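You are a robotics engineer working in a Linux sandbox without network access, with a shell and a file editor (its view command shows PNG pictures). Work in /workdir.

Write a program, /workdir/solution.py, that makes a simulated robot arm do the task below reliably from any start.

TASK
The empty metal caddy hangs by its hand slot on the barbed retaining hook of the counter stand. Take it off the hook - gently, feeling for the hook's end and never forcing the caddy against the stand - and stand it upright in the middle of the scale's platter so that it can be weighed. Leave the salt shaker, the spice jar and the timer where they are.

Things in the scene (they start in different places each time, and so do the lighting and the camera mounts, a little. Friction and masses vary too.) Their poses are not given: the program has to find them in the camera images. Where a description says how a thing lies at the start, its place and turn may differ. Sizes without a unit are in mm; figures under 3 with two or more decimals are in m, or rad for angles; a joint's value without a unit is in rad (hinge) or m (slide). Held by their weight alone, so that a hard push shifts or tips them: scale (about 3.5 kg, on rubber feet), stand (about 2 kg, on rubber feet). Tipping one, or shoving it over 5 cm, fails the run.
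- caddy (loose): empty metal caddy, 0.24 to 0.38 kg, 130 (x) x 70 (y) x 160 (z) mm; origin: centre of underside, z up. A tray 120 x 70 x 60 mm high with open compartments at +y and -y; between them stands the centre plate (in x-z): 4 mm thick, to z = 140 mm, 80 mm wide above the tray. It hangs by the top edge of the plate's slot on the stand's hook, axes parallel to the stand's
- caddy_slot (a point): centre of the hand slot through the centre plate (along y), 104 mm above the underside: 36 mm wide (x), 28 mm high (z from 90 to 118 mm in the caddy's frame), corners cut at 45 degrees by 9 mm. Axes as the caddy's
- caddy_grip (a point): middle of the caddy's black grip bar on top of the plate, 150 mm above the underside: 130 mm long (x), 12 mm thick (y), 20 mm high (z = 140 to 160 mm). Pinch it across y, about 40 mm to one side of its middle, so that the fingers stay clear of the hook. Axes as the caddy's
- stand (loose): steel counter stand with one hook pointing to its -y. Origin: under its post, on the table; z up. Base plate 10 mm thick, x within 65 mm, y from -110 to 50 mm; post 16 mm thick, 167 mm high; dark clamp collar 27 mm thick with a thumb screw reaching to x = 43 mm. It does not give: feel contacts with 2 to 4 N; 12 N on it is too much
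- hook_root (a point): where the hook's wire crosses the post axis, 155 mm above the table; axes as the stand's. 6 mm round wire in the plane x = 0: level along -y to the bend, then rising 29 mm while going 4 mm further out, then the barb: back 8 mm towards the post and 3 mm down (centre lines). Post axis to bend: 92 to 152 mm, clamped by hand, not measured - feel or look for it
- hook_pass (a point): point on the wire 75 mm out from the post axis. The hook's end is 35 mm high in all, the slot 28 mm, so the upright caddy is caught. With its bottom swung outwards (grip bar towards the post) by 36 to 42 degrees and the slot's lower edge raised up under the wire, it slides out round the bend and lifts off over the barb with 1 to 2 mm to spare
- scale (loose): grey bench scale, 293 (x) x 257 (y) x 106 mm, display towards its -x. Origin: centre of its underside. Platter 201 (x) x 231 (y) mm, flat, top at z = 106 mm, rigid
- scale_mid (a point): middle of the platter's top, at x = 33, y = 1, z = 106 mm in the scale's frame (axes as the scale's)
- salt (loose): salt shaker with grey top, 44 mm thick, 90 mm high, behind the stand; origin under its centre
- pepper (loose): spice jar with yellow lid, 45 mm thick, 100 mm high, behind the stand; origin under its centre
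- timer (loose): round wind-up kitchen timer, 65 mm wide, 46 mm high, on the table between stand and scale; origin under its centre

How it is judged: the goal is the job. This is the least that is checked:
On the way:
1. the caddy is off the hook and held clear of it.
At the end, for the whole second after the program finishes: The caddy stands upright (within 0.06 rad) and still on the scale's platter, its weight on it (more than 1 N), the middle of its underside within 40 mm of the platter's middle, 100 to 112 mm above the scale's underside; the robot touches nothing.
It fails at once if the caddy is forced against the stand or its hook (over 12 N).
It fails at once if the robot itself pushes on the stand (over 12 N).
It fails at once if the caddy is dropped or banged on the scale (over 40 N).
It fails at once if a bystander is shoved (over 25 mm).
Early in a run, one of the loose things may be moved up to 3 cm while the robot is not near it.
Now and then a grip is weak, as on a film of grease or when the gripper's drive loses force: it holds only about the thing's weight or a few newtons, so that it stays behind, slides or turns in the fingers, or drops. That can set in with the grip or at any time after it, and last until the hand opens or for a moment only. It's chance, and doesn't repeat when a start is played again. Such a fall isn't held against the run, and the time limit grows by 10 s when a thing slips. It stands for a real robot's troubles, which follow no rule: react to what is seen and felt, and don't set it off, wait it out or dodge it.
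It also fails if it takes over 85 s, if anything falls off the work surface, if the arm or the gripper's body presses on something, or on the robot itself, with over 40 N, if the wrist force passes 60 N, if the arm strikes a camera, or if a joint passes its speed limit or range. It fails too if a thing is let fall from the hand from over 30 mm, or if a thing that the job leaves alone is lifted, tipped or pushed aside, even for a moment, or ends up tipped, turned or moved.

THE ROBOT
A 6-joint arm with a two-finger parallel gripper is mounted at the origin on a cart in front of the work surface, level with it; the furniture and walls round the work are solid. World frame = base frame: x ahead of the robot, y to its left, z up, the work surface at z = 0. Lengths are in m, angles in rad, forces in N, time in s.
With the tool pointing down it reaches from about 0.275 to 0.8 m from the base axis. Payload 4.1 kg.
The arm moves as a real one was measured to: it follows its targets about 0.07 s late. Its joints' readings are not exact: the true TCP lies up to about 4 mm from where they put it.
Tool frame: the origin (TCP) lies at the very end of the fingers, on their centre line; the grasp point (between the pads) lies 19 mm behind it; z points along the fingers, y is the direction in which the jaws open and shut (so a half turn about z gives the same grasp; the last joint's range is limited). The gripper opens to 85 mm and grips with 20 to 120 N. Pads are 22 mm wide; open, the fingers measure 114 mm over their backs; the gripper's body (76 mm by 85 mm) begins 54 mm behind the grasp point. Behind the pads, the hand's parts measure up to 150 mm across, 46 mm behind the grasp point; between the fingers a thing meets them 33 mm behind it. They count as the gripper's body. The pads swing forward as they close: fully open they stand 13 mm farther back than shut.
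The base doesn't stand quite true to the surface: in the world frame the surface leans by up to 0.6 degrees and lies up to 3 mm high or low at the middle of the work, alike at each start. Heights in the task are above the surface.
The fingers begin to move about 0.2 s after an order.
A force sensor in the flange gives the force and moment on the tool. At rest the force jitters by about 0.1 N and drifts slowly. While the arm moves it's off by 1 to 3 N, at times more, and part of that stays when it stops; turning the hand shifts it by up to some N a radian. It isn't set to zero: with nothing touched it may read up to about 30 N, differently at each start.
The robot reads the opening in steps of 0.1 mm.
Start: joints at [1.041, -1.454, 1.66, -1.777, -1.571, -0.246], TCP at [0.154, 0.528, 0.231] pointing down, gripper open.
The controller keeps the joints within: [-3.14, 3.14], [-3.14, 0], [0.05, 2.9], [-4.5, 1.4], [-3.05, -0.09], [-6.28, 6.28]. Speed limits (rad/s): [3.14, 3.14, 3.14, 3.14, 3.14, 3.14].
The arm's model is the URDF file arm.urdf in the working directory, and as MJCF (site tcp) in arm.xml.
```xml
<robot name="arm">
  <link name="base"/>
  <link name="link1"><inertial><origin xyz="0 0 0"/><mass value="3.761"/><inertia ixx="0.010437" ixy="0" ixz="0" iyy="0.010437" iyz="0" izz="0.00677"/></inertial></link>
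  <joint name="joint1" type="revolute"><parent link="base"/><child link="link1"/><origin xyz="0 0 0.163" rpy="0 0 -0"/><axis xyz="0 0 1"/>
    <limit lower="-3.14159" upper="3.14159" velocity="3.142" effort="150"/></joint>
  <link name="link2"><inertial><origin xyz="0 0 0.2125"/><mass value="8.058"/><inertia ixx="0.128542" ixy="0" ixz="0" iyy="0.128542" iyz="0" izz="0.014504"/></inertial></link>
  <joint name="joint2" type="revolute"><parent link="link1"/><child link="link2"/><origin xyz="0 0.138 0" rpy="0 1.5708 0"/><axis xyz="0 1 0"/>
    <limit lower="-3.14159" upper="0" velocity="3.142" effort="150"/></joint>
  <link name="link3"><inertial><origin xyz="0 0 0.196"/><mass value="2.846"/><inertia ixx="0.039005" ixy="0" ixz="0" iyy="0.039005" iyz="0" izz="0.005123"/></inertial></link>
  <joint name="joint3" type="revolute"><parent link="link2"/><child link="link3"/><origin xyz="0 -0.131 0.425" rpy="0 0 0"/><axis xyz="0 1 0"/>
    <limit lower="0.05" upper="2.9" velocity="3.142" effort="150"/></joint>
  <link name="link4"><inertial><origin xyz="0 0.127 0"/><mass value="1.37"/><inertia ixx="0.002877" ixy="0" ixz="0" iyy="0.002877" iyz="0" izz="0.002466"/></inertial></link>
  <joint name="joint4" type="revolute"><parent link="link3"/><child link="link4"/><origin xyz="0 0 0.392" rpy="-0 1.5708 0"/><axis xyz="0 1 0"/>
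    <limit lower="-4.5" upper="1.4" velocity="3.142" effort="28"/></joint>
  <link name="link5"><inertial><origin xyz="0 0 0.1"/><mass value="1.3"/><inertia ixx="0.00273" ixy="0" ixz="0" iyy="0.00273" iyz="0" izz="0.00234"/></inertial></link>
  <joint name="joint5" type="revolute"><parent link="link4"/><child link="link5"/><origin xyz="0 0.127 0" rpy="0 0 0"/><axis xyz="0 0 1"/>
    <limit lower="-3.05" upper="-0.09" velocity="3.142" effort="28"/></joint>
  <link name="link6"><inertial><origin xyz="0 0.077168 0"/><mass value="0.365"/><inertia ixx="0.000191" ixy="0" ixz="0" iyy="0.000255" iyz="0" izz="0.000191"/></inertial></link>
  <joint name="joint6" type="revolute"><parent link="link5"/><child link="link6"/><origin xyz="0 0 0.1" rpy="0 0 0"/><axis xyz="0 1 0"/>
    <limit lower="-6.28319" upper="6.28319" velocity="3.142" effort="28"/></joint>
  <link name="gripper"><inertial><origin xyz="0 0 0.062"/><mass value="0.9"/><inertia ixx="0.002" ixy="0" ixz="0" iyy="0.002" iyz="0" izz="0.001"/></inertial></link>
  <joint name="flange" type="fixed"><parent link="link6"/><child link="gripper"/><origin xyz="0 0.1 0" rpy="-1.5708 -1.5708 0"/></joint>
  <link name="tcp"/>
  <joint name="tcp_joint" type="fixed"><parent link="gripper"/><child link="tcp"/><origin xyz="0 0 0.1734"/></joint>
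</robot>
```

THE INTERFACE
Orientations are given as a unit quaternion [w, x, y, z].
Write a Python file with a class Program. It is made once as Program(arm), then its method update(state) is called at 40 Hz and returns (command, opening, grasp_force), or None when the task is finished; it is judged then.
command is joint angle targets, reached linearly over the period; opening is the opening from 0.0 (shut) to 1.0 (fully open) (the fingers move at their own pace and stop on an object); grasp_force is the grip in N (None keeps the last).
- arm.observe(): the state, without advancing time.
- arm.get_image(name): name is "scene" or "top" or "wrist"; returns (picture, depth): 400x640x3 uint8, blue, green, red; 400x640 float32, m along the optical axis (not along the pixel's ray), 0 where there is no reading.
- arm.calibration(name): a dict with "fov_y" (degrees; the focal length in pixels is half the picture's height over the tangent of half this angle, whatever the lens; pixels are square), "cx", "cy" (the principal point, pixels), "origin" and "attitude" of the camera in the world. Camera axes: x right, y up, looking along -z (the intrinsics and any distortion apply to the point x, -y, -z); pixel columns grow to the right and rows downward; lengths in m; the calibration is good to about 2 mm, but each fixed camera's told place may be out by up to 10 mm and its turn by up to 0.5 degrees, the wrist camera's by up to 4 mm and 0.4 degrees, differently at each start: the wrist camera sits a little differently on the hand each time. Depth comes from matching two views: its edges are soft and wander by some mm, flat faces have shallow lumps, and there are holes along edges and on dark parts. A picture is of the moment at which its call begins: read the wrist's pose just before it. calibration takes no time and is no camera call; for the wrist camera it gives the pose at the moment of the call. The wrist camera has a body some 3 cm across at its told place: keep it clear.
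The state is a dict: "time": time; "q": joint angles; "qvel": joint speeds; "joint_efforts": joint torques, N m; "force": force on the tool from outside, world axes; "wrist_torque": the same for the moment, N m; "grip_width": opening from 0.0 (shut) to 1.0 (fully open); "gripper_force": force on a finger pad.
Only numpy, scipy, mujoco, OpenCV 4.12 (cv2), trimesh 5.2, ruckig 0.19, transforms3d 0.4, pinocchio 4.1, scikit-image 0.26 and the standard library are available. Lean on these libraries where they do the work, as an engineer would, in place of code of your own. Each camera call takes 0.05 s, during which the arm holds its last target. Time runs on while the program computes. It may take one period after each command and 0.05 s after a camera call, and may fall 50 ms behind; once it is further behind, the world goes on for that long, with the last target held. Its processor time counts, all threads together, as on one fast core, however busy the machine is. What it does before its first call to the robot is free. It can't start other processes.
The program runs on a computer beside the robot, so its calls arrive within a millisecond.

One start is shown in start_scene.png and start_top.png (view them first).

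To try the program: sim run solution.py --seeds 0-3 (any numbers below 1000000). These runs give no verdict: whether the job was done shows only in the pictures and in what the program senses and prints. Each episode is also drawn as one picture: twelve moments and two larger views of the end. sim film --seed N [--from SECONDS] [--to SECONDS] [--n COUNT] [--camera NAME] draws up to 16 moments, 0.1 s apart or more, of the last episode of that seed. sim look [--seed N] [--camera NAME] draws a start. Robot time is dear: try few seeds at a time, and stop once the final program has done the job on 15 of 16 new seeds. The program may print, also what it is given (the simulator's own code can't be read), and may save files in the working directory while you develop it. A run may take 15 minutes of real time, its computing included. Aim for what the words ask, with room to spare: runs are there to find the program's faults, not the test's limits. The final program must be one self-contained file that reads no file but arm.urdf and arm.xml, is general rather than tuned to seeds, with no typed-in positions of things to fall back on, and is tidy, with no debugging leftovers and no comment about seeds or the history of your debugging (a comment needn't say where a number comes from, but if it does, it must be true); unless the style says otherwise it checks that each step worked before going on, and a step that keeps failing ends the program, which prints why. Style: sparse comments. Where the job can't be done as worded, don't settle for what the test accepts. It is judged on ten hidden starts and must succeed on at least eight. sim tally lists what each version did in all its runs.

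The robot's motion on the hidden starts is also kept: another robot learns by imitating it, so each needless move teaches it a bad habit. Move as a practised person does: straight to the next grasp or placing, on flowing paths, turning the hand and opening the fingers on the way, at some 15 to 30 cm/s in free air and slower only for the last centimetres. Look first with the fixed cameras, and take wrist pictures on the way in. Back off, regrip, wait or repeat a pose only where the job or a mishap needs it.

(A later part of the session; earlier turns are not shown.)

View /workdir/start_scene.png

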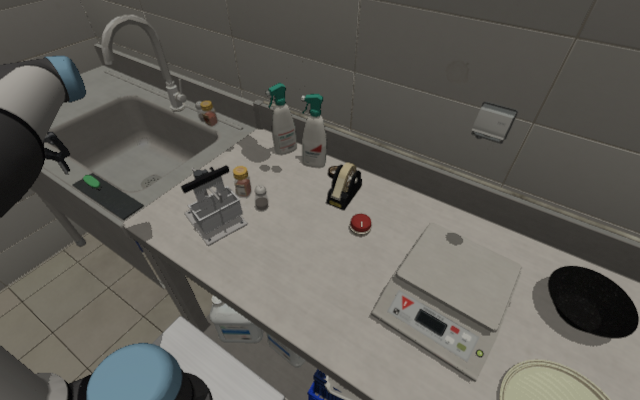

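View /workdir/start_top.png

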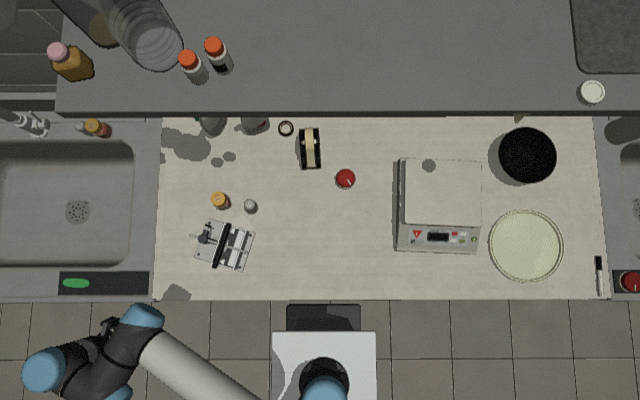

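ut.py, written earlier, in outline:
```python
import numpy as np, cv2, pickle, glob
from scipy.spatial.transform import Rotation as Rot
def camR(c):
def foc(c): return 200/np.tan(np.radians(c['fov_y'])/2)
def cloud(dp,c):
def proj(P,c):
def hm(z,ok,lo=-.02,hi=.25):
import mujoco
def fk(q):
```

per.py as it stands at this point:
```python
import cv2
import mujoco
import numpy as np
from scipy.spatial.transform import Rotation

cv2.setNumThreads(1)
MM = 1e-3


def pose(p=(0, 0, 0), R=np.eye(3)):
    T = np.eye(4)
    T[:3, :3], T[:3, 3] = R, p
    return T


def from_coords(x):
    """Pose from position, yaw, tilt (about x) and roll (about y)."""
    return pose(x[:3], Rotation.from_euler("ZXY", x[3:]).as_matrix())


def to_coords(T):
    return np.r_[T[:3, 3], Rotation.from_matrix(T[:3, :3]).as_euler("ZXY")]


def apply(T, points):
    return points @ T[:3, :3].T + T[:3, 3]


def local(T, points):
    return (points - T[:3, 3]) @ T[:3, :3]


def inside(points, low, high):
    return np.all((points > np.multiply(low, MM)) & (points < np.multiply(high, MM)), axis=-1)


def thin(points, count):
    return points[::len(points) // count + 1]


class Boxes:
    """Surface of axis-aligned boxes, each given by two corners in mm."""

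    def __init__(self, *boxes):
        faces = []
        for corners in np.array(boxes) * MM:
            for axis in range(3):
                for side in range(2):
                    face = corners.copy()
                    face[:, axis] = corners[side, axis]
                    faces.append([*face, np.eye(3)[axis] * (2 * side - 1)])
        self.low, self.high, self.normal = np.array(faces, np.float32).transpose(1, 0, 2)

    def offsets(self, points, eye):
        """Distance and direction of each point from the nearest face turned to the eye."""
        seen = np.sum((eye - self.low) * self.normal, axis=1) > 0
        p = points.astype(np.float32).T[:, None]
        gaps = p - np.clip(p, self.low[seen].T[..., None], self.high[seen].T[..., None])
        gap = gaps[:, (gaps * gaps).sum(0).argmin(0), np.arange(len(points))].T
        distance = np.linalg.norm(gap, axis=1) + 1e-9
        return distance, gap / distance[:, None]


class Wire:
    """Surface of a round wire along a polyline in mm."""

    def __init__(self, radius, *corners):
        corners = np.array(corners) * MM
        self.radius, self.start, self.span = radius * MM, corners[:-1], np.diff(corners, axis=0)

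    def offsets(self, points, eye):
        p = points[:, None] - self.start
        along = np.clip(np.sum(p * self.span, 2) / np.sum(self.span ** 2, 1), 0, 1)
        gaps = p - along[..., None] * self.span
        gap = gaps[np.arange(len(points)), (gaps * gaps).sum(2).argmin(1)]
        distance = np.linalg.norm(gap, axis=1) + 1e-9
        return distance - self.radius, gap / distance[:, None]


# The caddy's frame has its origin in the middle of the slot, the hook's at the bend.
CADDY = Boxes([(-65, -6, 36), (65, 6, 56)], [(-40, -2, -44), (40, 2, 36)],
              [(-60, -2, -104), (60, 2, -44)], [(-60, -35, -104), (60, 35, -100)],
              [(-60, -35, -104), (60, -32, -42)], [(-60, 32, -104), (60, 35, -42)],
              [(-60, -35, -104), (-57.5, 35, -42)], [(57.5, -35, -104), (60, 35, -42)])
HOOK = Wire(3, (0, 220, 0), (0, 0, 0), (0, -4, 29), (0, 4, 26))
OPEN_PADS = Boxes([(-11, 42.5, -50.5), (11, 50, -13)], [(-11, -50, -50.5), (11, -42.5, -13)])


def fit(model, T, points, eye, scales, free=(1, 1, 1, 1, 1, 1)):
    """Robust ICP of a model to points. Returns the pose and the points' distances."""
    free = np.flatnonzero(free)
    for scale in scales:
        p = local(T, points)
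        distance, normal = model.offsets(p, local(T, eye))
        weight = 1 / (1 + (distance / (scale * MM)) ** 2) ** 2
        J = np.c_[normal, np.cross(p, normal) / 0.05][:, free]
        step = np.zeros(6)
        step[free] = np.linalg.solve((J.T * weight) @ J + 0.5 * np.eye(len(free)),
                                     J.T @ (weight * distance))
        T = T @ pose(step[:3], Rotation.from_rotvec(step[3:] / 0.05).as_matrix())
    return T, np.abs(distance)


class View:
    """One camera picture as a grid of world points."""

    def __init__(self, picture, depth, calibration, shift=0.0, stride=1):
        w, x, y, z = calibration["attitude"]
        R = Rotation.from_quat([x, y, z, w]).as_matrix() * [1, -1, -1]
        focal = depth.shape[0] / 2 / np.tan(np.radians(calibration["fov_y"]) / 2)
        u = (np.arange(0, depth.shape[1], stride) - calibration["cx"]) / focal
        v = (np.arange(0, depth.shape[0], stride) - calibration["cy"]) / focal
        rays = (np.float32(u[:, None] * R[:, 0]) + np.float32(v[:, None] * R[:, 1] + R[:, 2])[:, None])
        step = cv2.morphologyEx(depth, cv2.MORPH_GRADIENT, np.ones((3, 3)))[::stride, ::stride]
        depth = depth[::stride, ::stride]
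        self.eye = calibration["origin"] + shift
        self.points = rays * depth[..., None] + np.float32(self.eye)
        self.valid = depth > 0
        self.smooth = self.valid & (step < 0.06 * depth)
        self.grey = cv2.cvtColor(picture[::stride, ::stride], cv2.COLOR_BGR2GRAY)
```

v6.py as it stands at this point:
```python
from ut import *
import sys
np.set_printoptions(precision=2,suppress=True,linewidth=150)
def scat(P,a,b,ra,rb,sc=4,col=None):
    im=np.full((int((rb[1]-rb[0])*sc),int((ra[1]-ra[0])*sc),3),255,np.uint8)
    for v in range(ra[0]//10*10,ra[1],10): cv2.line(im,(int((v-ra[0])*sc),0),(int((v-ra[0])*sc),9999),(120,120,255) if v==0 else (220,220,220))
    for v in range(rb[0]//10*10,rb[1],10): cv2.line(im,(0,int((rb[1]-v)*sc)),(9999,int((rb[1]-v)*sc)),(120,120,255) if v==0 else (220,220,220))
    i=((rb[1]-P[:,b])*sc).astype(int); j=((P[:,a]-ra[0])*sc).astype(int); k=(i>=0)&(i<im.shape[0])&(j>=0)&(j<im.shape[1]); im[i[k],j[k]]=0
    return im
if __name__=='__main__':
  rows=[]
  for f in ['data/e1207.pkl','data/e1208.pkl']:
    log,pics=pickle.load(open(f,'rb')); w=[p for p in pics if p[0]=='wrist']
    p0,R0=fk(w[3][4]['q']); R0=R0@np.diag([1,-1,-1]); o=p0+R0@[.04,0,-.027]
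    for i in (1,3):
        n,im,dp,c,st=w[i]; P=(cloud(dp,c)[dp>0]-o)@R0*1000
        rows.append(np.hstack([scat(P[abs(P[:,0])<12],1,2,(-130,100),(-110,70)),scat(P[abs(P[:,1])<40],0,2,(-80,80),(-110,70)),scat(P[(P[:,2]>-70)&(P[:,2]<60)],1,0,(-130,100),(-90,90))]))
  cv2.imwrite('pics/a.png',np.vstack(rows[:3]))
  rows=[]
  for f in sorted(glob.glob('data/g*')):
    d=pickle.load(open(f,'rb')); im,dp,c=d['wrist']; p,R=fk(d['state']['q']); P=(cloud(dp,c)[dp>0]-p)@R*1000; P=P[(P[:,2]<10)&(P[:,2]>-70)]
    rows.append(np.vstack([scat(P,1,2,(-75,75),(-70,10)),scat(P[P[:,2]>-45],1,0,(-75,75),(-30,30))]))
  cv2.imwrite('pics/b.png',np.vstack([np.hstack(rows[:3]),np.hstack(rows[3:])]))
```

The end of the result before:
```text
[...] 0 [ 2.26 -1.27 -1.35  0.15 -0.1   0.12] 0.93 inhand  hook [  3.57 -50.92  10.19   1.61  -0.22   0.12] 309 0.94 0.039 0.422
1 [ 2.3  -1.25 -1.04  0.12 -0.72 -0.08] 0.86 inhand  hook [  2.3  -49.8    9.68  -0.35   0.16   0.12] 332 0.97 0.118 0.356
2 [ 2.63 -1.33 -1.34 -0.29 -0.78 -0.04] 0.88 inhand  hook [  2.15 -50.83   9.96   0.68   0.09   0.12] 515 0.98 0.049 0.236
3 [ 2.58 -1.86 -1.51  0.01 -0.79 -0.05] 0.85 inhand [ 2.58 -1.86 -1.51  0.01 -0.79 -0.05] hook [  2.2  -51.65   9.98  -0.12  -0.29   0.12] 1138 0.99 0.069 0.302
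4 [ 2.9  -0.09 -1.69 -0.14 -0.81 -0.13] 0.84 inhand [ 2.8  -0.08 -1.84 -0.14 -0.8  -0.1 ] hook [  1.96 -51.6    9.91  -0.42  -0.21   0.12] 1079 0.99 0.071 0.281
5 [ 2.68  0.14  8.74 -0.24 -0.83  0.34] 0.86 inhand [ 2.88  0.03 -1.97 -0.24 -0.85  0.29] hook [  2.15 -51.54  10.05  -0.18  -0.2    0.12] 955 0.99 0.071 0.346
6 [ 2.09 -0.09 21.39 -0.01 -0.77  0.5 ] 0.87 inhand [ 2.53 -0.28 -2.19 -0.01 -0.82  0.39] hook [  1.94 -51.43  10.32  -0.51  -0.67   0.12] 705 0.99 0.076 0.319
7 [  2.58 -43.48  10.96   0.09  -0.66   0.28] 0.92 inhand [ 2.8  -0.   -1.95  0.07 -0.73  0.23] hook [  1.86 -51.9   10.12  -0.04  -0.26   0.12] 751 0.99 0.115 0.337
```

```bash
cd /workdir; cat > cs2.py <<'E'
import numpy as np
pts=np.array([[-150,0],[0,0],[4,29],[-4,26.]])
W=np.vstack([np.linspace(a,b,int(np.linalg.norm(b-a)*5)) for a,b in zip(pts,pts[1:])])
boxes=[(-2,2,-104,-14),(-2,2,14,36),(-6,6,36,56),(31.5,36,-104,-42),(-36,-31.5,-104,-42),(-35,35,-104,-100)]
def clr(s,z,th):
    t=np.radians(th); a=(W[:,0]-s)*np.cos(t)+(W[:,1]-z)*np.sin(t); b=-(W[:,0]-s)*np.sin(t)+(W[:,1]-z)*np.cos(t)
    return min(np.hypot(np.maximum(0,np.maximum(n0-a,a-n1)),np.maximum(0,np.maximum(u0-b,b-u1))).min()-3 for n0,n1,u0,u1 in boxes)
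mj=lambda t:(lambda t:t**3*(10-15*t+6*t*t))(np.clip(t,0,1))
if __name__=='__main__':
  for th in (42,47,48):
    S=np.arange(0,12,.1); print(th,'contact',[round(S[np.argmax([clr(s,z,th)<0 for s in S])],1) for z in (-2,0,2,4)])
    S=np.arange(-8,14,.25)
    print([(z,S[np.argmax([clr(s,z,th) for s in S])].item(),round(max(clr(s,z,th) for s in S).item(),1)) for z in range(0,30,3)])
  th=48
  for t in np.arange(0,2.3,.1):
    x=np.array([7.7,1,th])+np.array([-9.5,0,0])*mj(t/.6)+np.array([0,19,0])*mj((t-.05)/1.1)+np.array([7,22,0])*mj((t-.7)/.9)+np.array([30,55,0])*mj((t-1.05)/1.1)+np.array([450,0,0])*mj((t-1.3)/2.3)+np.array([0,0,-th])*mj((t-1.4)/1.6)
    print(round(t,1),x.round(1),round(clr(*x),1), 'lowest',round(155+x[1]-104*np.cos(np.radians(x[2]))-35*np.sin(np.radians(x[2]))))
E
python3 cs2.py
```

```text
42 contact [np.float64(6.2), np.float64(6.5), np.float64(6.8), np.float64(7.1)]
[(0, -0.25, 6.1), (3, -1.25, 7.9), (6, -0.75, 6.0), (9, -1.25, 4.2), (12, -1.75, 3.0), (15, -1.75, 2.6), (18, -1.0, 3.0), (21, 0.75, 4.1), (24, 2.25, 5.4), (27, 4.5, 7.2)]
47 contact [np.float64(7.1), np.float64(7.4), np.float64(7.7), np.float64(8.0)]
[(0, 1.5, 5.1), (3, -0.5, 8.1), (6, -0.25, 7.0), (9, -0.75, 5.2), (12, -1.5, 4.0), (15, -1.75, 3.5), (18, -1.0, 3.6), (21, 0.25, 4.5), (24, 1.5, 5.5), (27, 3.5, 7.0)]
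48 contact [np.float64(7.3), np.float64(7.6), np.float64(7.9), np.float64(8.1)]
[(0, -8.0, 4.9), (3, -0.75, 7.9), (6, 0.0, 7.2), (9, -0.75, 5.5), (12, -1.5, 4.3), (15, -1.75, 3.7), (18, -1.25, 3.8), (21, 0.0, 4.6), (24, 1.5, 5.6), (27, 3.25, 7.0)]
0.0 [ 7.7  1.  48. ] -0.0 lowest 60
0.1 [ 7.4  1.  48. ] 0.3 lowest 60
0.2 [ 5.7  1.4 48. ] 2.0 lowest 61
0.3 [ 2.9  2.5 48. ] 4.9 lowest 62
0.4 [ 0.2  4.6 48. ] 7.9 lowest 64
0.5 [-1.5  7.3 48. ] 5.4 lowest 67
0.6 [-1.8 10.5 48. ] 4.2 lowest 70
0.7 [-1.8 13.7 48. ] 3.8 lowest 73
0.8 [-1.7 16.7 48. ] 3.5 lowest 76
0.9 [-1.3 20.1 48. ] 3.5 lowest 80
1.0 [-0.3 24.2 48. ] 3.8 lowest 84
1.1 [ 1.  28.8 48. ] 4.5 lowest 88
1.2 [ 3.  34.4 48. ] 5.8 lowest 94
1.3 [ 6.2 41.8 48. ] 8.4 lowest 101
1.4 [10.6 50.7 48. ] 15.3 lowest 110
1.5 [17.7 60.1 47.9] 20.8 lowest 119
1.6 [28.3 69.5 47.2] 29.4 lowest 128
1.7 [43.1 78.7 45.7] 41.3 lowest 136
1.8 [62.  86.7 43. ] 57.4 lowest 142
1.9 [84.7 92.5 39.4] 76.9 lowest 145
2.0 [110.6  95.9  34.8] 98.7 lowest 145
2.1 [139.5  97.   29.6] 122.6 lowest 144
2.2 [171.3  97.   24. ] 149.3 lowest 143
```

```bash
cd /workdir; cat > solution.py <<'E'
"""Take the caddy off its barbed hook and stand it in the middle of the scale's platter."""
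from collections import deque

import cv2
import mujoco
import numpy as np
from scipy.spatial.transform import Rotation

cv2.setNumThreads(1)
inv, norm = np.linalg.inv, np.linalg.norm

MM = 1e-3
DT = 0.025
UP = np.array([0.0, 0.0, 1.0])
WORKSPACE = (270, -650), (800, 600)
PACE = 0.19
GRIP_FORCE = 100.0
AJAR = 0.55
TILT = np.radians(48)
SLOT_HEIGHT = 104 * MM
PLATTER_HEIGHT = 106 * MM
PLATTER_HALF = np.array([100.5, 115.5]) * MM


class Mishap(Exception):
    """A step did not work, but may when tried again."""


def pose(p=(0, 0, 0), R=np.eye(3)):
    T = np.eye(4)
    T[:3, :3], T[:3, 3] = R, p
    return T


def from_coords(x):
    """Pose from position, yaw, tilt (about x) and roll (about y)."""
    return pose(x[:3], Rotation.from_euler("ZXY", x[3:]).as_matrix())


def to_coords(T):
    return np.r_[T[:3, 3], Rotation.from_matrix(T[:3, :3]).as_euler("ZXY")]


def apply(T, points):
    return points @ T[:3, :3].T + T[:3, 3]


def local(T, points):
    return (points - T[:3, 3]) @ T[:3, :3]


def inside(points, low, high):
    return np.all((points > np.multiply(low, MM)) & (points < np.multiply(high, MM)), axis=-1)


def thin(points, count):
    return points[::len(points) // count + 1]


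def wrap(angle):
    return (angle + np.pi) % (2 * np.pi) - np.pi


class Boxes:
    """Surface of axis-aligned boxes, each given by two corners in mm."""

    def __init__(self, *boxes):
        faces = []
        for corners in np.array(boxes) * MM:
            for axis in range(3):
                for side in range(2):
                    face = corners.copy()
                    face[:, axis] = corners[side, axis]
                    faces.append([*face, np.eye(3)[axis] * (2 * side - 1)])
        self.low, self.high, self.normal = np.array(faces, np.float32).transpose(1, 0, 2)

    def offsets(self, points, eye):
        """Distance and direction of each point from the nearest face turned to the eye."""
        seen = np.sum((eye - self.low) * self.normal, axis=1) > 0
        p = np.ascontiguousarray(points.T, np.float32)[:, None]
        gaps = p - np.clip(p, self.low[seen].T[..., None], self.high[seen].T[..., None])
        gap = gaps[:, (gaps * gaps).sum(0).argmin(0), np.arange(len(points))].T
        distance = norm(gap, axis=1) + 1e-9
        return distance, gap / distance[:, None]


class Wire:
    """Surface of a round wire along a polyline in mm."""

    def __init__(self, radius, *corners):
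        corners = np.array(corners) * MM
        self.radius, self.start, self.span = radius * MM, corners[:-1], np.diff(corners, axis=0)

    def offsets(self, points, eye):
        p = points[:, None] - self.start
        along = np.clip(np.sum(p * self.span, 2) / np.sum(self.span ** 2, 1), 0, 1)
        gaps = p - along[..., None] * self.span
        gap = gaps[np.arange(len(points)), (gaps * gaps).sum(2).argmin(1)]
        distance = norm(gap, axis=1) + 1e-9
        return distance - self.radius, gap / distance[:, None]


# The caddy's frame has its origin in the middle of the slot, the hook's at the bend.
CADDY = Boxes([(-65, -6, 36), (65, 6, 56)], [(-40, -2, -44), (40, 2, 36)],
              [(-60, -2, -104), (60, 2, -44)], [(-60, -35, -104), (60, 35, -100)],
              [(-60, -35, -104), (60, -32, -42)], [(-60, 32, -104), (60, 35, -42)],
              [(-60, -35, -104), (-57.5, 35, -42)], [(57.5, -35, -104), (60, 35, -42)])
HOOK = Wire(3, (0, 220, 0), (0, 0, 0), (0, -4, 29), (0, 4, 26))
OPEN_PADS = Boxes([(-11, 42.5, -51.5), (11, 50, -13)], [(-11, -50, -51.5), (11, -42.5, -13)])
HAND_BOX = (-45, -85, -200), (16, 85, 2)
# The tool in the caddy's frame: on the side away from the thumb screw, camera over the hook.
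BAR_GRASP = pose(np.array([-40, 0, 27]) * MM, np.diag([1, -1, -1]))


def fit(model, T, points, eye, scales, free=(1, 1, 1, 1, 1, 1)):
    """Robust ICP of a model to points; returns the pose and the points' distances from it."""
    free, lever = np.flatnonzero(free), 0.05
    for scale in scales:
        p = local(T, points)
        distance, normal = model.offsets(p, local(T, eye))
        weight = 1 / (1 + (distance / (scale * MM)) ** 2) ** 2
        J = np.c_[normal, np.cross(p, normal) / lever][:, free]
        step = np.zeros(6)
        step[free] = np.linalg.solve((J.T * weight) @ J + 0.5 * np.eye(len(free)),
                                     J.T @ (weight * distance))
        T = T @ pose(step[:3], Rotation.from_rotvec(step[3:] / lever).as_matrix())
    return T, np.abs(distance)


class View:
    """One camera picture as a grid of points."""

    def __init__(self, picture, depth, calibration, shift=0.0, hand=None):
        w, x, y, z = calibration["attitude"]
        self.eye = calibration["origin"] + shift
        self.camera = pose(self.eye, Rotation.from_quat([x, y, z, w]).as_matrix() * [1, -1, -1])
        self.hand = hand
        focal = depth.shape[0] / 2 / np.tan(np.radians(calibration["fov_y"]) / 2)
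        u = np.float32((np.arange(depth.shape[1]) - calibration["cx"]) / focal)
        v = np.float32((np.arange(depth.shape[0]) - calibration["cy"]) / focal)
        self.grid = cv2.merge([depth * u, depth * v[:, None], depth])
        self.grey = cv2.cvtColor(picture, cv2.COLOR_BGR2GRAY)
        self.valid = depth > 0
        if hand is not None:
            step = cv2.morphologyEx(depth, cv2.MORPH_GRADIENT, np.ones((3, 3)))
            self.valid &= step < 0.06 * depth
            self.valid &= ~self.mask(hand, *HAND_BOX)

    def mask(self, frame, low, high):
        """Pixels whose points lie in a box (mm) of the given frame."""
        points = cv2.transform(self.grid, (inv(frame) @ self.camera)[:3] / MM)
        return (cv2.inRange(points, np.float64(low), np.float64(high)) > 0) & self.valid

    def points(self, mask, count=4000):
        chosen = thin(np.flatnonzero(mask), count)
        return apply(self.camera, self.grid.reshape(-1, 3)[chosen])

    def crop(self, frame, low, high, count=4000):
        return self.points(self.mask(frame, low, high), count)

    def layer(self, table, low, high):
        """Pixels over the workspace between two heights (mm) above the table."""
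        return self.mask(table, (*WORKSPACE[0], low), (*WORKSPACE[1], high))


def patches(mask, least):
    """Connected parts of a mask, largest first."""
    _, labels, stats, _ = cv2.connectedComponentsWithStats(cv2.dilate(np.uint8(mask), np.ones((3, 3))))
    for label in 1 + np.argsort(-stats[1:, cv2.CC_STAT_AREA])[:6]:
        part = (labels == label) & mask
        if np.count_nonzero(part) >= least:
            yield part


def fit_plane(points):
    """Frame on the nearly level plane that most of the points lie on."""
    A = np.c_[points[:, :2], np.ones(len(points))]
    plane = np.array([0, 0, np.median(points[:, 2])])
    for band in (12, 6, 4):
        near = np.abs(A @ plane - points[:, 2]) < band * MM
        plane = np.linalg.lstsq(A[near], points[near, 2], rcond=None)[0]
    return pose(plane[2] * UP, Rotation.from_rotvec([plane[1], -plane[0], 0]).as_matrix())


def find_table(view):
    return fit_plane(view.points(view.layer(pose(), -40, 40)))


def find_hanging_caddy(view, table):
    """Rough pose from the black bar, turned so that the post is on its +y side."""
    dark = view.grey < 0.75 * np.median(view.grey[view.layer(table, -10, 10)])
    for part in patches(view.layer(table, 178, 215) & dark, 30):
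        points = local(table, view.points(part, 600))
        dx, dy, *middle = cv2.fitLine(np.float32(points[:, :2]), cv2.DIST_L1, 0, 1e-4, 1e-3).ravel()
        caddy = from_coords([*middle, 0.144, np.arctan2(dy, dx), 0, 0])
        p = local(caddy, points)
        along = p[np.abs(p[:, 1]) < 10 * MM, 0]
        if len(along) < 0.6 * len(p) or not 0.07 < np.ptp(along) < 0.16:
            continue
        caddy = table @ caddy @ pose([(along.min() + along.max()) / 2, 0, 0])
        p = local(caddy, view.crop(caddy, (-50, -110, -5), (50, 110, 28)))
        if np.sum(p[:, 1] > 25 * MM) < np.sum(p[:, 1] < -25 * MM):
            caddy = caddy @ from_coords([0, 0, 0, np.pi, 0, 0])
        return caddy
    return None


def fit_caddy(view, guess, reach=10):
    """The caddy's pose within about reach (mm) of a guess, or None if it isn't there."""
    half, middle = np.array([66, 37, 81]) + reach, np.array([0, 0, -24])
    points = view.crop(guess, middle - half, middle + half, 800)
    if len(points) < 150:
        return None
    scales = np.r_[np.geomspace(reach / 2, 1.5, 4 + reach // 3), 1.5]
    caddy, distance = fit(CADDY, guess, points, view.eye, scales)
    near = inside(local(caddy, points), (-66, -37, -105), (66, 37, 58))
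    good = distance < 2 * MM
    return caddy if good.sum() > max(120, 0.7 * near.sum()) else None


def guess_hook(view, caddy):
    """Rough pose of the bend from the barb's top, seen beyond the hanging caddy."""
    barb = view.crop(caddy, (-18, -130, 28), (18, -11, 50))
    if len(barb) < 15:
        return None
    top = np.median(barb, axis=0)
    return from_coords([*(top - 30 * MM * UP), to_coords(caddy)[3], 0, 0])


def fit_hook(view, guess, caddy):
    points = view.crop(guess, (-9, -15, -8), (9, 72, 40), 700)
    points = points[~inside(local(caddy, points), (-70, -8, -50), (70, 8, 70))]
    if len(points) < 60:
        return None
    hook, distance = fit(HOOK, guess, points, view.eye, (3, 2, 1.5, 1, 1, 1), (1, 1, 1, 0, 0, 1))
    return hook if np.mean(distance < 1.5 * MM) > 0.6 else None


def find_platter(view, table):
    """Middle of the platter's top, from a picture that shows all of it."""
    for part in patches(view.layer(table, 99, 113), 500):
        part &= cv2.blur(np.float32(part), (5, 5)) > 0.5
        points = local(table, view.points(part))
        middle, size, turn = cv2.minAreaRect(np.float32(points[:, :2]))
        if np.abs(np.sort(size) - 2 * PLATTER_HALF).max() < 25 * MM:
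            yaw = np.radians(turn) + (np.pi / 2 if size[0] > size[1] else 0)
            return from_coords([*apply(table, np.r_[middle, PLATTER_HEIGHT])[:2], PLATTER_HEIGHT, yaw, 0, 0])
    return None


def refine_platter(view, guess):
    """Shift a guess by the least that brings all the platter's visible points onto it."""
    part = next(patches(view.mask(guess, (-165, -180, -12), (165, 180, 12)), 3000), None)
    if part is None:
        return None
    top = fit_plane(local(guess, view.points(part)))
    flat = part & view.mask(guess @ top, (-165, -180, -2.5), (165, 180, 2.5))
    low, high = np.percentile(local(guess, view.points(flat))[:, :2], (0.3, 99.7), axis=0)
    bounds = np.sort([high - PLATTER_HALF, low + PLATTER_HALF], axis=0)
    return guess @ top @ pose([*np.clip(0, *bounds), 0])


def find_camera_shift(view, hand):
    """Error in the wrist camera's told place, in tool axes, from the open pads."""
    points = view.crop(hand, (-18, -55, -58), (18, 55, -10), 1200)
    pads, distance = fit(OPEN_PADS, hand, points, view.eye, np.geomspace(4, 0.7, 12), (1, 1, 1, 0, 0, 0))
    return -local(hand, pads[:3, 3]) if np.sum(distance < MM) > 300 else np.zeros(3)


class Kinematics:
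    def __init__(self):
        self.model = mujoco.MjModel.from_xml_path("arm.xml")
        self.data = mujoco.MjData(self.model)

    def forward(self, q):
        self.data.qpos[:] = q
        mujoco.mj_kinematics(self.model, self.data)
        return pose(self.data.site_xpos[0], self.data.site_xmat[0].reshape(3, 3))

    def inverse(self, target, q):
        J = np.zeros((6, 6))
        for _ in range(3):
            T = self.forward(q)
            mujoco.mj_comPos(self.model, self.data)
            mujoco.mj_jacSite(self.model, self.data, J[:3], J[3:], 0)
            turn = Rotation.from_matrix(target[:3, :3] @ T[:3, :3].T).as_rotvec()
            error = np.r_[target[:3, 3] - T[:3, 3], turn]
            q = q + np.linalg.solve(J.T @ J + 1e-6 * np.eye(6), J.T @ error)
        return q


class Path:
    """Pose coordinates over time: overlapping minimum-jerk strokes plus a steady creep."""

    def __init__(self, start):
        self.base, self.strokes, self.creep, self.now = start, [], np.zeros(6), 0.0

    def at(self, time):
        x = self.base + self.creep * (time - self.now)
        for delta, start, duration in self.strokes:
            s = min(max((time - start) / duration, 0), 1)
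            x = x + delta * s ** 3 * (10 - 15 * s + 6 * s * s)
        return x

    @property
    def here(self):
        return self.at(self.now)

    @property
    def goal(self):
        return self.base + sum(delta for delta, _, _ in self.strokes)

    @property
    def left(self):
        return max([start + duration - self.now for _, start, duration in self.strokes], default=0)

    def advance(self, time):
        self.base = self.base + self.creep * time
        self.now += time

    def add(self, delta, duration, delay=0.0):
        self.strokes.append((np.r_[delta, np.zeros(6 - len(delta))], self.now + delay, duration))

    def to(self, target, duration, delay=0.0):
        delta = to_coords(target) - self.goal
        self.add(np.r_[delta[:3], wrap(delta[3:])], duration, delay)

    def brake(self):
        speed = (self.here - self.at(self.now - DT)) / DT
        time = max(DT, norm(speed[:3]) / 1.2, norm(speed[3:]) / 6)
        delta = speed * 2 * time / 1.875
        self.base, self.creep = self.here - delta / 2, np.zeros(6)
        self.strokes = [(delta, self.now - time, 2 * time)]


class Program:
    """The path steers the caddy's frame; self.grasp is the tool's pose in that frame."""

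    def __init__(self, arm):
        self.arm = arm
        self.kinematics = Kinematics()
        self.steps = self.run()
        self.wrenches = deque(maxlen=40)
        self.opening = 1.0
        self.grasp = BAR_GRASP
        self.camera_shift = np.zeros(3)
        self.state = self.path = self.q = None
        self.table = self.caddy = self.hook = self.platter = None

    def update(self, state):
        self.state = state
        self.wrenches.append(np.r_[state["force"], state["wrist_torque"]])
        try:
            next(self.steps)
        except StopIteration:
            return None
        self.path.advance(DT)
        self.q = self.kinematics.inverse(from_coords(self.path.here) @ self.grasp, self.q)
        return self.q, self.opening, GRIP_FORCE

    @property
    def hand(self):
        return self.kinematics.forward(self.state["q"])

    @property
    def carried(self):
        return self.hand @ inv(self.grasp)

    def set_grasp(self, grasp):
        """Change the steered frame without moving the hand."""
        here = self.path.here
        delta = to_coords(from_coords(here) @ self.grasp @ inv(grasp)) - here
        self.path.base = self.path.base + np.r_[delta[:3], wrap(delta[3:])]
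        self.grasp = grasp

    def wait(self, time):
        end = self.path.now + time
        while self.path.now < end - 1e-6:
            yield

    def finish(self, early=0.0):
        yield from self.wait(self.path.left - early)

    def change(self):
        """Recent change in force and moment."""
        past = np.array(self.wrenches)
        return past[-1] - np.median(past[-14:-5], axis=0)

    def fixed_view(self, name):
        return View(*self.arm.get_image(name), self.arm.calibration(name))

    def wrist_view(self):
        # The arm holds its target during the call, so the target is sent a little ahead.
        self.path.advance(DT)
        yield
        hand = self.kinematics.forward(self.arm.observe()["q"])
        calibration = self.arm.calibration("wrist")
        return View(*self.arm.get_image("wrist"), calibration, hand[:3, :3] @ self.camera_shift, hand)

    def run(self):
        self.q = np.array(self.state["q"])
        self.path = Path(to_coords(self.hand @ inv(self.grasp)))
        try:
            self.survey()
            yield from self.reach()
            yield from self.pinch()
            yield from self.slide_out()
            yield from self.feel_for_end()
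            yield from self.lift_over_barb()
            yield from self.carry()
            yield from self.set_down()
            yield from self.let_go()
        except Mishap as reason:
            print(f"Giving up: {reason}")

    def survey(self):
        calibration = self.arm.calibration("wrist")
        self.camera_shift = find_camera_shift(View(*self.arm.get_image("wrist"), calibration), self.hand)
        for name in ("top", "scene"):
            view = self.fixed_view(name)
            table = find_table(view)
            caddy, self.platter = find_hanging_caddy(view, table), find_platter(view, table)
            if caddy is not None and self.platter is not None:
                self.caddy = from_coords([*caddy[:2, 3], 0.144, to_coords(caddy)[3], 0, 0])
                return
        raise Mishap("the caddy or the scale is not in sight")

    def reach(self):
        hover = 0.07 * UP
        distance = norm(self.caddy[:3, 3] + hover - self.path.here[:3])
        duration = max(0.8, distance / PACE)
        self.path.to(pose(hover) @ self.caddy, duration)
        self.opening = AJAR
        yield from self.finish(0.22 * duration)
        view = yield from self.wrist_view()
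        self.table = find_table(view)
        rough = find_hanging_caddy(view, self.table)
        caddy = None if rough is None else fit_caddy(view, rough, 24)
        if caddy is None:
            raise Mishap("the wrist camera does not see the caddy")
        self.path.to(pose(hover) @ caddy, 0.6)
        self.path.add(-hover, 1.15)
        yield from self.wait(0.45)
        view = yield from self.wrist_view()
        self.caddy = fit_caddy(view, caddy)
        if self.caddy is None:
            raise Mishap("the caddy is not where it was")
        self.path.to(self.caddy, self.path.left)
        yield
        guess = guess_hook(view, self.caddy)
        self.hook = None if guess is None else fit_hook(view, guess, self.caddy)
        if self.hook is None:
            raise Mishap("the hook's end is not in sight")
        yield from self.finish(0.3)

    def pinch(self):
        self.opening = 0.0
        yield from self.finish()
        view = self.fixed_view("top")
        platter = find_platter(view, find_table(view))
        if platter is not None:
            self.platter = platter
        for _ in range(40):
            if self.state["gripper_force"] > 0.5 * GRIP_FORCE:
                break
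            yield
        if not 7 < self.state["grip_width"] * 85 < 15:
            raise Mishap("the fingers missed the bar")
        yield from self.check_grasp()

    def check_grasp(self):
        view = yield from self.wrist_view()
        caddy = fit_caddy(view, view.hand @ inv(self.grasp))
        if caddy is None:
            raise Mishap("the caddy is not in the hand")
        self.set_grasp(inv(caddy) @ view.hand)
        yield
        hook = fit_hook(view, self.hook, caddy)
        if hook is not None:
            self.hook = hook

    def on_hook(self, out, up, tilt):
        """Caddy pose with the slot so far (mm) beyond and above the bend."""
        return self.hook @ from_coords([0, -out * MM, up * MM, 0, -tilt, 0])

    def slide_out(self):
        out = -local(self.hook, self.path.here[:3])[1] / MM
        self.path.to(self.on_hook(out, 0, 0), 0.55)
        self.path.to(self.on_hook(1, 0.5, TILT), 1.9, 0.15)
        yield from self.finish(0.3)
        yield from self.check_grasp()
        self.path.to(self.on_hook(2.5, 0.5, TILT), 0.35)

    def feel_for_end(self):
        outward = -self.hook[:3, 1]
        self.path.creep = np.r_[7 * MM * outward, 0, 0, 0]
        while self.path.left > 0.1 or self.change()[3:] @ self.hook[:3, 0] < 0.15:
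            if local(self.hook, self.path.here[:3])[1] < -13 * MM:
                raise Mishap("the hook's end was not felt")
            yield
        self.path.brake()
        _, y, z = local(self.hook, self.carried[:3, 3])
        self.hook = self.hook @ pose([0, y + 7.8 * MM + 0.14 * z, 0])

    def lift_over_barb(self):
        self.path.to(self.on_hook(-1.8, 0.5, TILT), 0.6)
        self.path.to(self.on_hook(-1.8, 19.5, TILT), 1.1, 0.05)
        self.path.to(self.on_hook(5, 42, TILT), 0.9, 0.7)
        self.path.to(self.on_hook(35, 97, TILT), 1.1, 1.05)
        yield from self.wait(1.3)

    def over_platter(self, height):
        yaw = self.path.goal[3] - to_coords(self.platter)[3]
        return self.platter @ from_coords([0, 0, SLOT_HEIGHT + height, yaw, 0, 0])

    def carry(self):
        above = self.over_platter(0.04)
        duration = max(1.6, norm(above[:3, 3] - self.path.goal[:3]) / PACE)
        self.path.add(above[:3, 3] - self.path.goal[:3], duration)
        self.path.to(above, 1.5, 0.1)
        yield from self.wait(0.77 * duration)
        view = yield from self.wrist_view()
        caddy = fit_caddy(view, view.hand @ inv(self.grasp))
        if caddy is None:
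            raise Mishap("the caddy is not in the hand")
        self.set_grasp(inv(caddy) @ view.hand)
        self.platter = refine_platter(view, self.platter)
        if self.platter is None:
            raise Mishap("the platter is not where it was")

    def set_down(self):
        self.path.to(self.over_platter(0.04), 0.65)
        self.path.to(self.over_platter(4 * MM), 0.9)
        yield from self.finish(0.2)
        self.path.creep = np.r_[-12 * MM * UP, 0, 0, 0]
        while self.change()[2] < 3.0 or self.path.left > 0:
            if local(self.platter, self.path.here[:3])[2] < SLOT_HEIGHT - 8 * MM:
                raise Mishap("the platter was not felt")
            yield
        self.path.brake()

    def let_go(self):
        self.opening = AJAR
        while self.state["grip_width"] < 0.3:
            yield
        self.caddy = self.carried
        self.path.add(0.07 * UP, 0.75)
        yield from self.finish()
        view = yield from self.wrist_view()
        caddy = fit_caddy(view, self.caddy)
        if caddy is None:
            raise Mishap("the caddy is not where it was put")
        self.caddy = caddy
E
cat > devtail.py <<'E'


import pickle as _pk, os as _os, time as _tm
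np.set_printoptions(precision=2, suppress=True, linewidth=170)
_SC = np.array([1000] * 3 + [57.3] * 3)
class _Arm:
    def __init__(s, arm): s.a = arm; s.pics = []
    def observe(s): return s.a.observe()
    def calibration(s, n): return s.a.calibration(n)
    def get_image(s, n):
        st = s.a.observe(); c = s.a.calibration(n); im, dp = s.a.get_image(n); s.pics.append((n, im, dp, c, st)); return im, dp
_P = Program
class Program(_P):
    def __init__(s, arm):
        super().__init__(_Arm(arm)); s.log = []; s.tag = None; s.last = {}
    def update(s, st):
        t0 = _tm.process_time(); r = super().update(st); cpu = _tm.process_time() - t0
        g, names = s.steps, []
        while g is not None and hasattr(g, 'gi_code'): names.append(g.gi_code.co_name); g = g.gi_yieldfrom
        names = [n for n in names[1:] if n not in ('wait', 'finish', 'wrist_view', 'attempt')]
        tag = names[0] if names else ''
        if tag != s.tag: print('%.2f %s' % (st['time'], tag)); s.tag = tag
        for k in ('grasp', 'hook', 'platter', 'caddy'):
            v = getattr(s, k)
            if v is not None and v is not s.last.get(k):
                s.last[k] = v
                if _VERB: print('    %.2f %s' % (st['time'], k), to_coords(BAR_GRASP @ inv(v) if k == 'grasp' else v) * _SC)
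        s.log.append(dict(st, tag=tag, cmd=None if r is None else r[0], x=s.path.here, grasp=s.grasp, hook=s.hook, cpu=cpu, shift=s.camera_shift, platter=s.platter, dbg=getattr(s, 'dbg', None)))
        if r is None or len(s.log) % 4000 == 0:
            s.dump()
        return r
    def dump(s):
        f = '/workdir/data/r%d_%d.pkl' % (_os.getpid(), int(abs(s.log[0]['force'][0]) * 1000))
        _pk.dump((s.log, s.arm.pics), open(f, 'wb')); print(f, 'shift', s.camera_shift * 1000, 'cpu', np.sort([l['cpu'] for l in s.log])[-8:] * 1000)
_VERB = True
E
cat > t2.py <<'E'
from solution import *
import ut, pickle, glob, time
np.set_printoptions(precision=2,suppress=True,linewidth=150); sc=[1000]*3+[57.3]*3
for f in sorted(glob.glob('data/g*')):
    d=pickle.load(open(f,'rb'))
    for n in ('top','scene'):
        t=time.process_time(); v=View(*d[n]); T=find_table(v); c=find_hanging_caddy(v,T); p=find_platter(v,T)
        print(n,None if c is None else to_coords(c)*sc,None if p is None else to_coords(p)*sc,'%.3f'%(time.process_time()-t))
for f in ['data/e1207.pkl','data/e1208.pkl']:
    log,pics=pickle.load(open(f,'rb')); w=[p for p in pics if p[0]=='wrist']
    for n,im,dp,c,st in w[:4]:
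        t=[time.process_time()]; v=View(im,dp,c,0,pose(*ut.fk(st['q'])));t.append(time.process_time()); T=find_table(v); r=find_hanging_caddy(v,T);t.append(time.process_time()); c=fit_caddy(v,r,24);t.append(time.process_time()); k=fit_hook(v,guess_hook(v,c),c);t.append(time.process_time())
        print(to_coords(r)*sc,to_coords(c)*sc,to_coords(k)*sc,np.diff(t)*1000)
E
python3 t2.py
```

```text
top [437.82 262.6  137.13  36.27   0.02   0.08] [ 542.18 -223.18  106.      3.84    0.      0.  ] 0.047
scene [464.39 261.15 141.85  39.07  -0.17  -0.08] [ 553.45 -236.89  106.      5.7     0.      0.  ] 0.035
top [515.57 250.05 149.35   1.75  -0.73   0.1 ] [ 564.53 -355.49  106.    169.52    0.      0.  ] 0.025
scene [517.2  260.78 137.75  -1.07  -0.56  -0.25] [ 566.3  -347.55  106.    168.36    0.      0.  ] 0.033
top [575.52 182.79 151.39   2.48  -0.22  -0.18] [ 575.99 -344.7   106.    174.45    0.      0.  ] 0.041
scene [573.3  191.84 141.63   3.31   0.08  -0.14] [ 567.89 -337.97  106.    176.48    0.      0.  ] 0.040
top [531.14 203.94 147.1  -18.74  -0.35  -0.07] [ 441.11 -279.86  106.    169.3     0.      0.  ] 0.059
scene [522.18 197.21 151.58 -19.81  -0.08   0.3 ] [ 434.17 -287.59  106.    169.51    0.      0.  ] 0.055
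top [390.51 204.58 133.99  -6.48  -0.34   0.13] [ 452.87 -339.29  106.      0.76    0.      0.  ] 0.054
scene [394.47 202.52 141.95  -5.55  -0.55   0.06] [ 458.4  -337.67  106.      1.88    0.      0.  ] 0.063
top [463.55 122.56 132.74 -18.49  -0.38  -0.03] [ 570.59 -231.03  106.      5.52    0.      0.  ] 0.051
scene [461.9  121.41 146.98 -21.26  -0.46   0.05] [ 577.72 -231.8   106.      4.9     0.      0.  ] 0.054
[525.38 206.42 148.21 -20.72   0.08  -0.12] [523.   203.8  146.84 -21.22   0.14   0.66] [494.2  131.14 158.13 -20.11   0.     0.  ] [29.69 34.98 19.72 15.82]
Traceback (most recent call last):
ValueError: not enough values to unpack (expected 2, got 0)

During handling of the above exception, another exception occurred:

Traceback (most recent call last):
  File "/workdir/t2.py", line 12, in <module>
    t=[time.process_time()]; v=View(im,dp,c,0,pose(*ut.fk(st['q'])));t.append(time.process_time()); T=find_table(v); r=find_hanging_caddy(v,T);t.append(time.process_time()); c=fit_caddy(v,r,24);t.append(time.process_time()); k=fit_hook(v,guess_hook(v,c),c);t.append(time.process_time())
                                                                                                                                                                                ~~~~~~~~~^^^^^^^^
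  File "/workdir/solution.py", line 211, in fit_caddy
    points = view.crop(guess, middle - half, middle + half, 800)
  File "/workdir/solution.py", line 159, in crop
    return self.points(self.mask(frame, low, high), count)
                       ~~~~~~~~~^^^^^^^^^^^^^^^^^^
  File "/workdir/solution.py", line 151, in mask
    points = cv2.transform(self.grid, (inv(frame) @ self.camera)[:3] / MM)
                                       ~~~^^^^^^^
numpy.linalg.LinAlgError: 0-dimensional array given. Array must be at least two-dimensional
```

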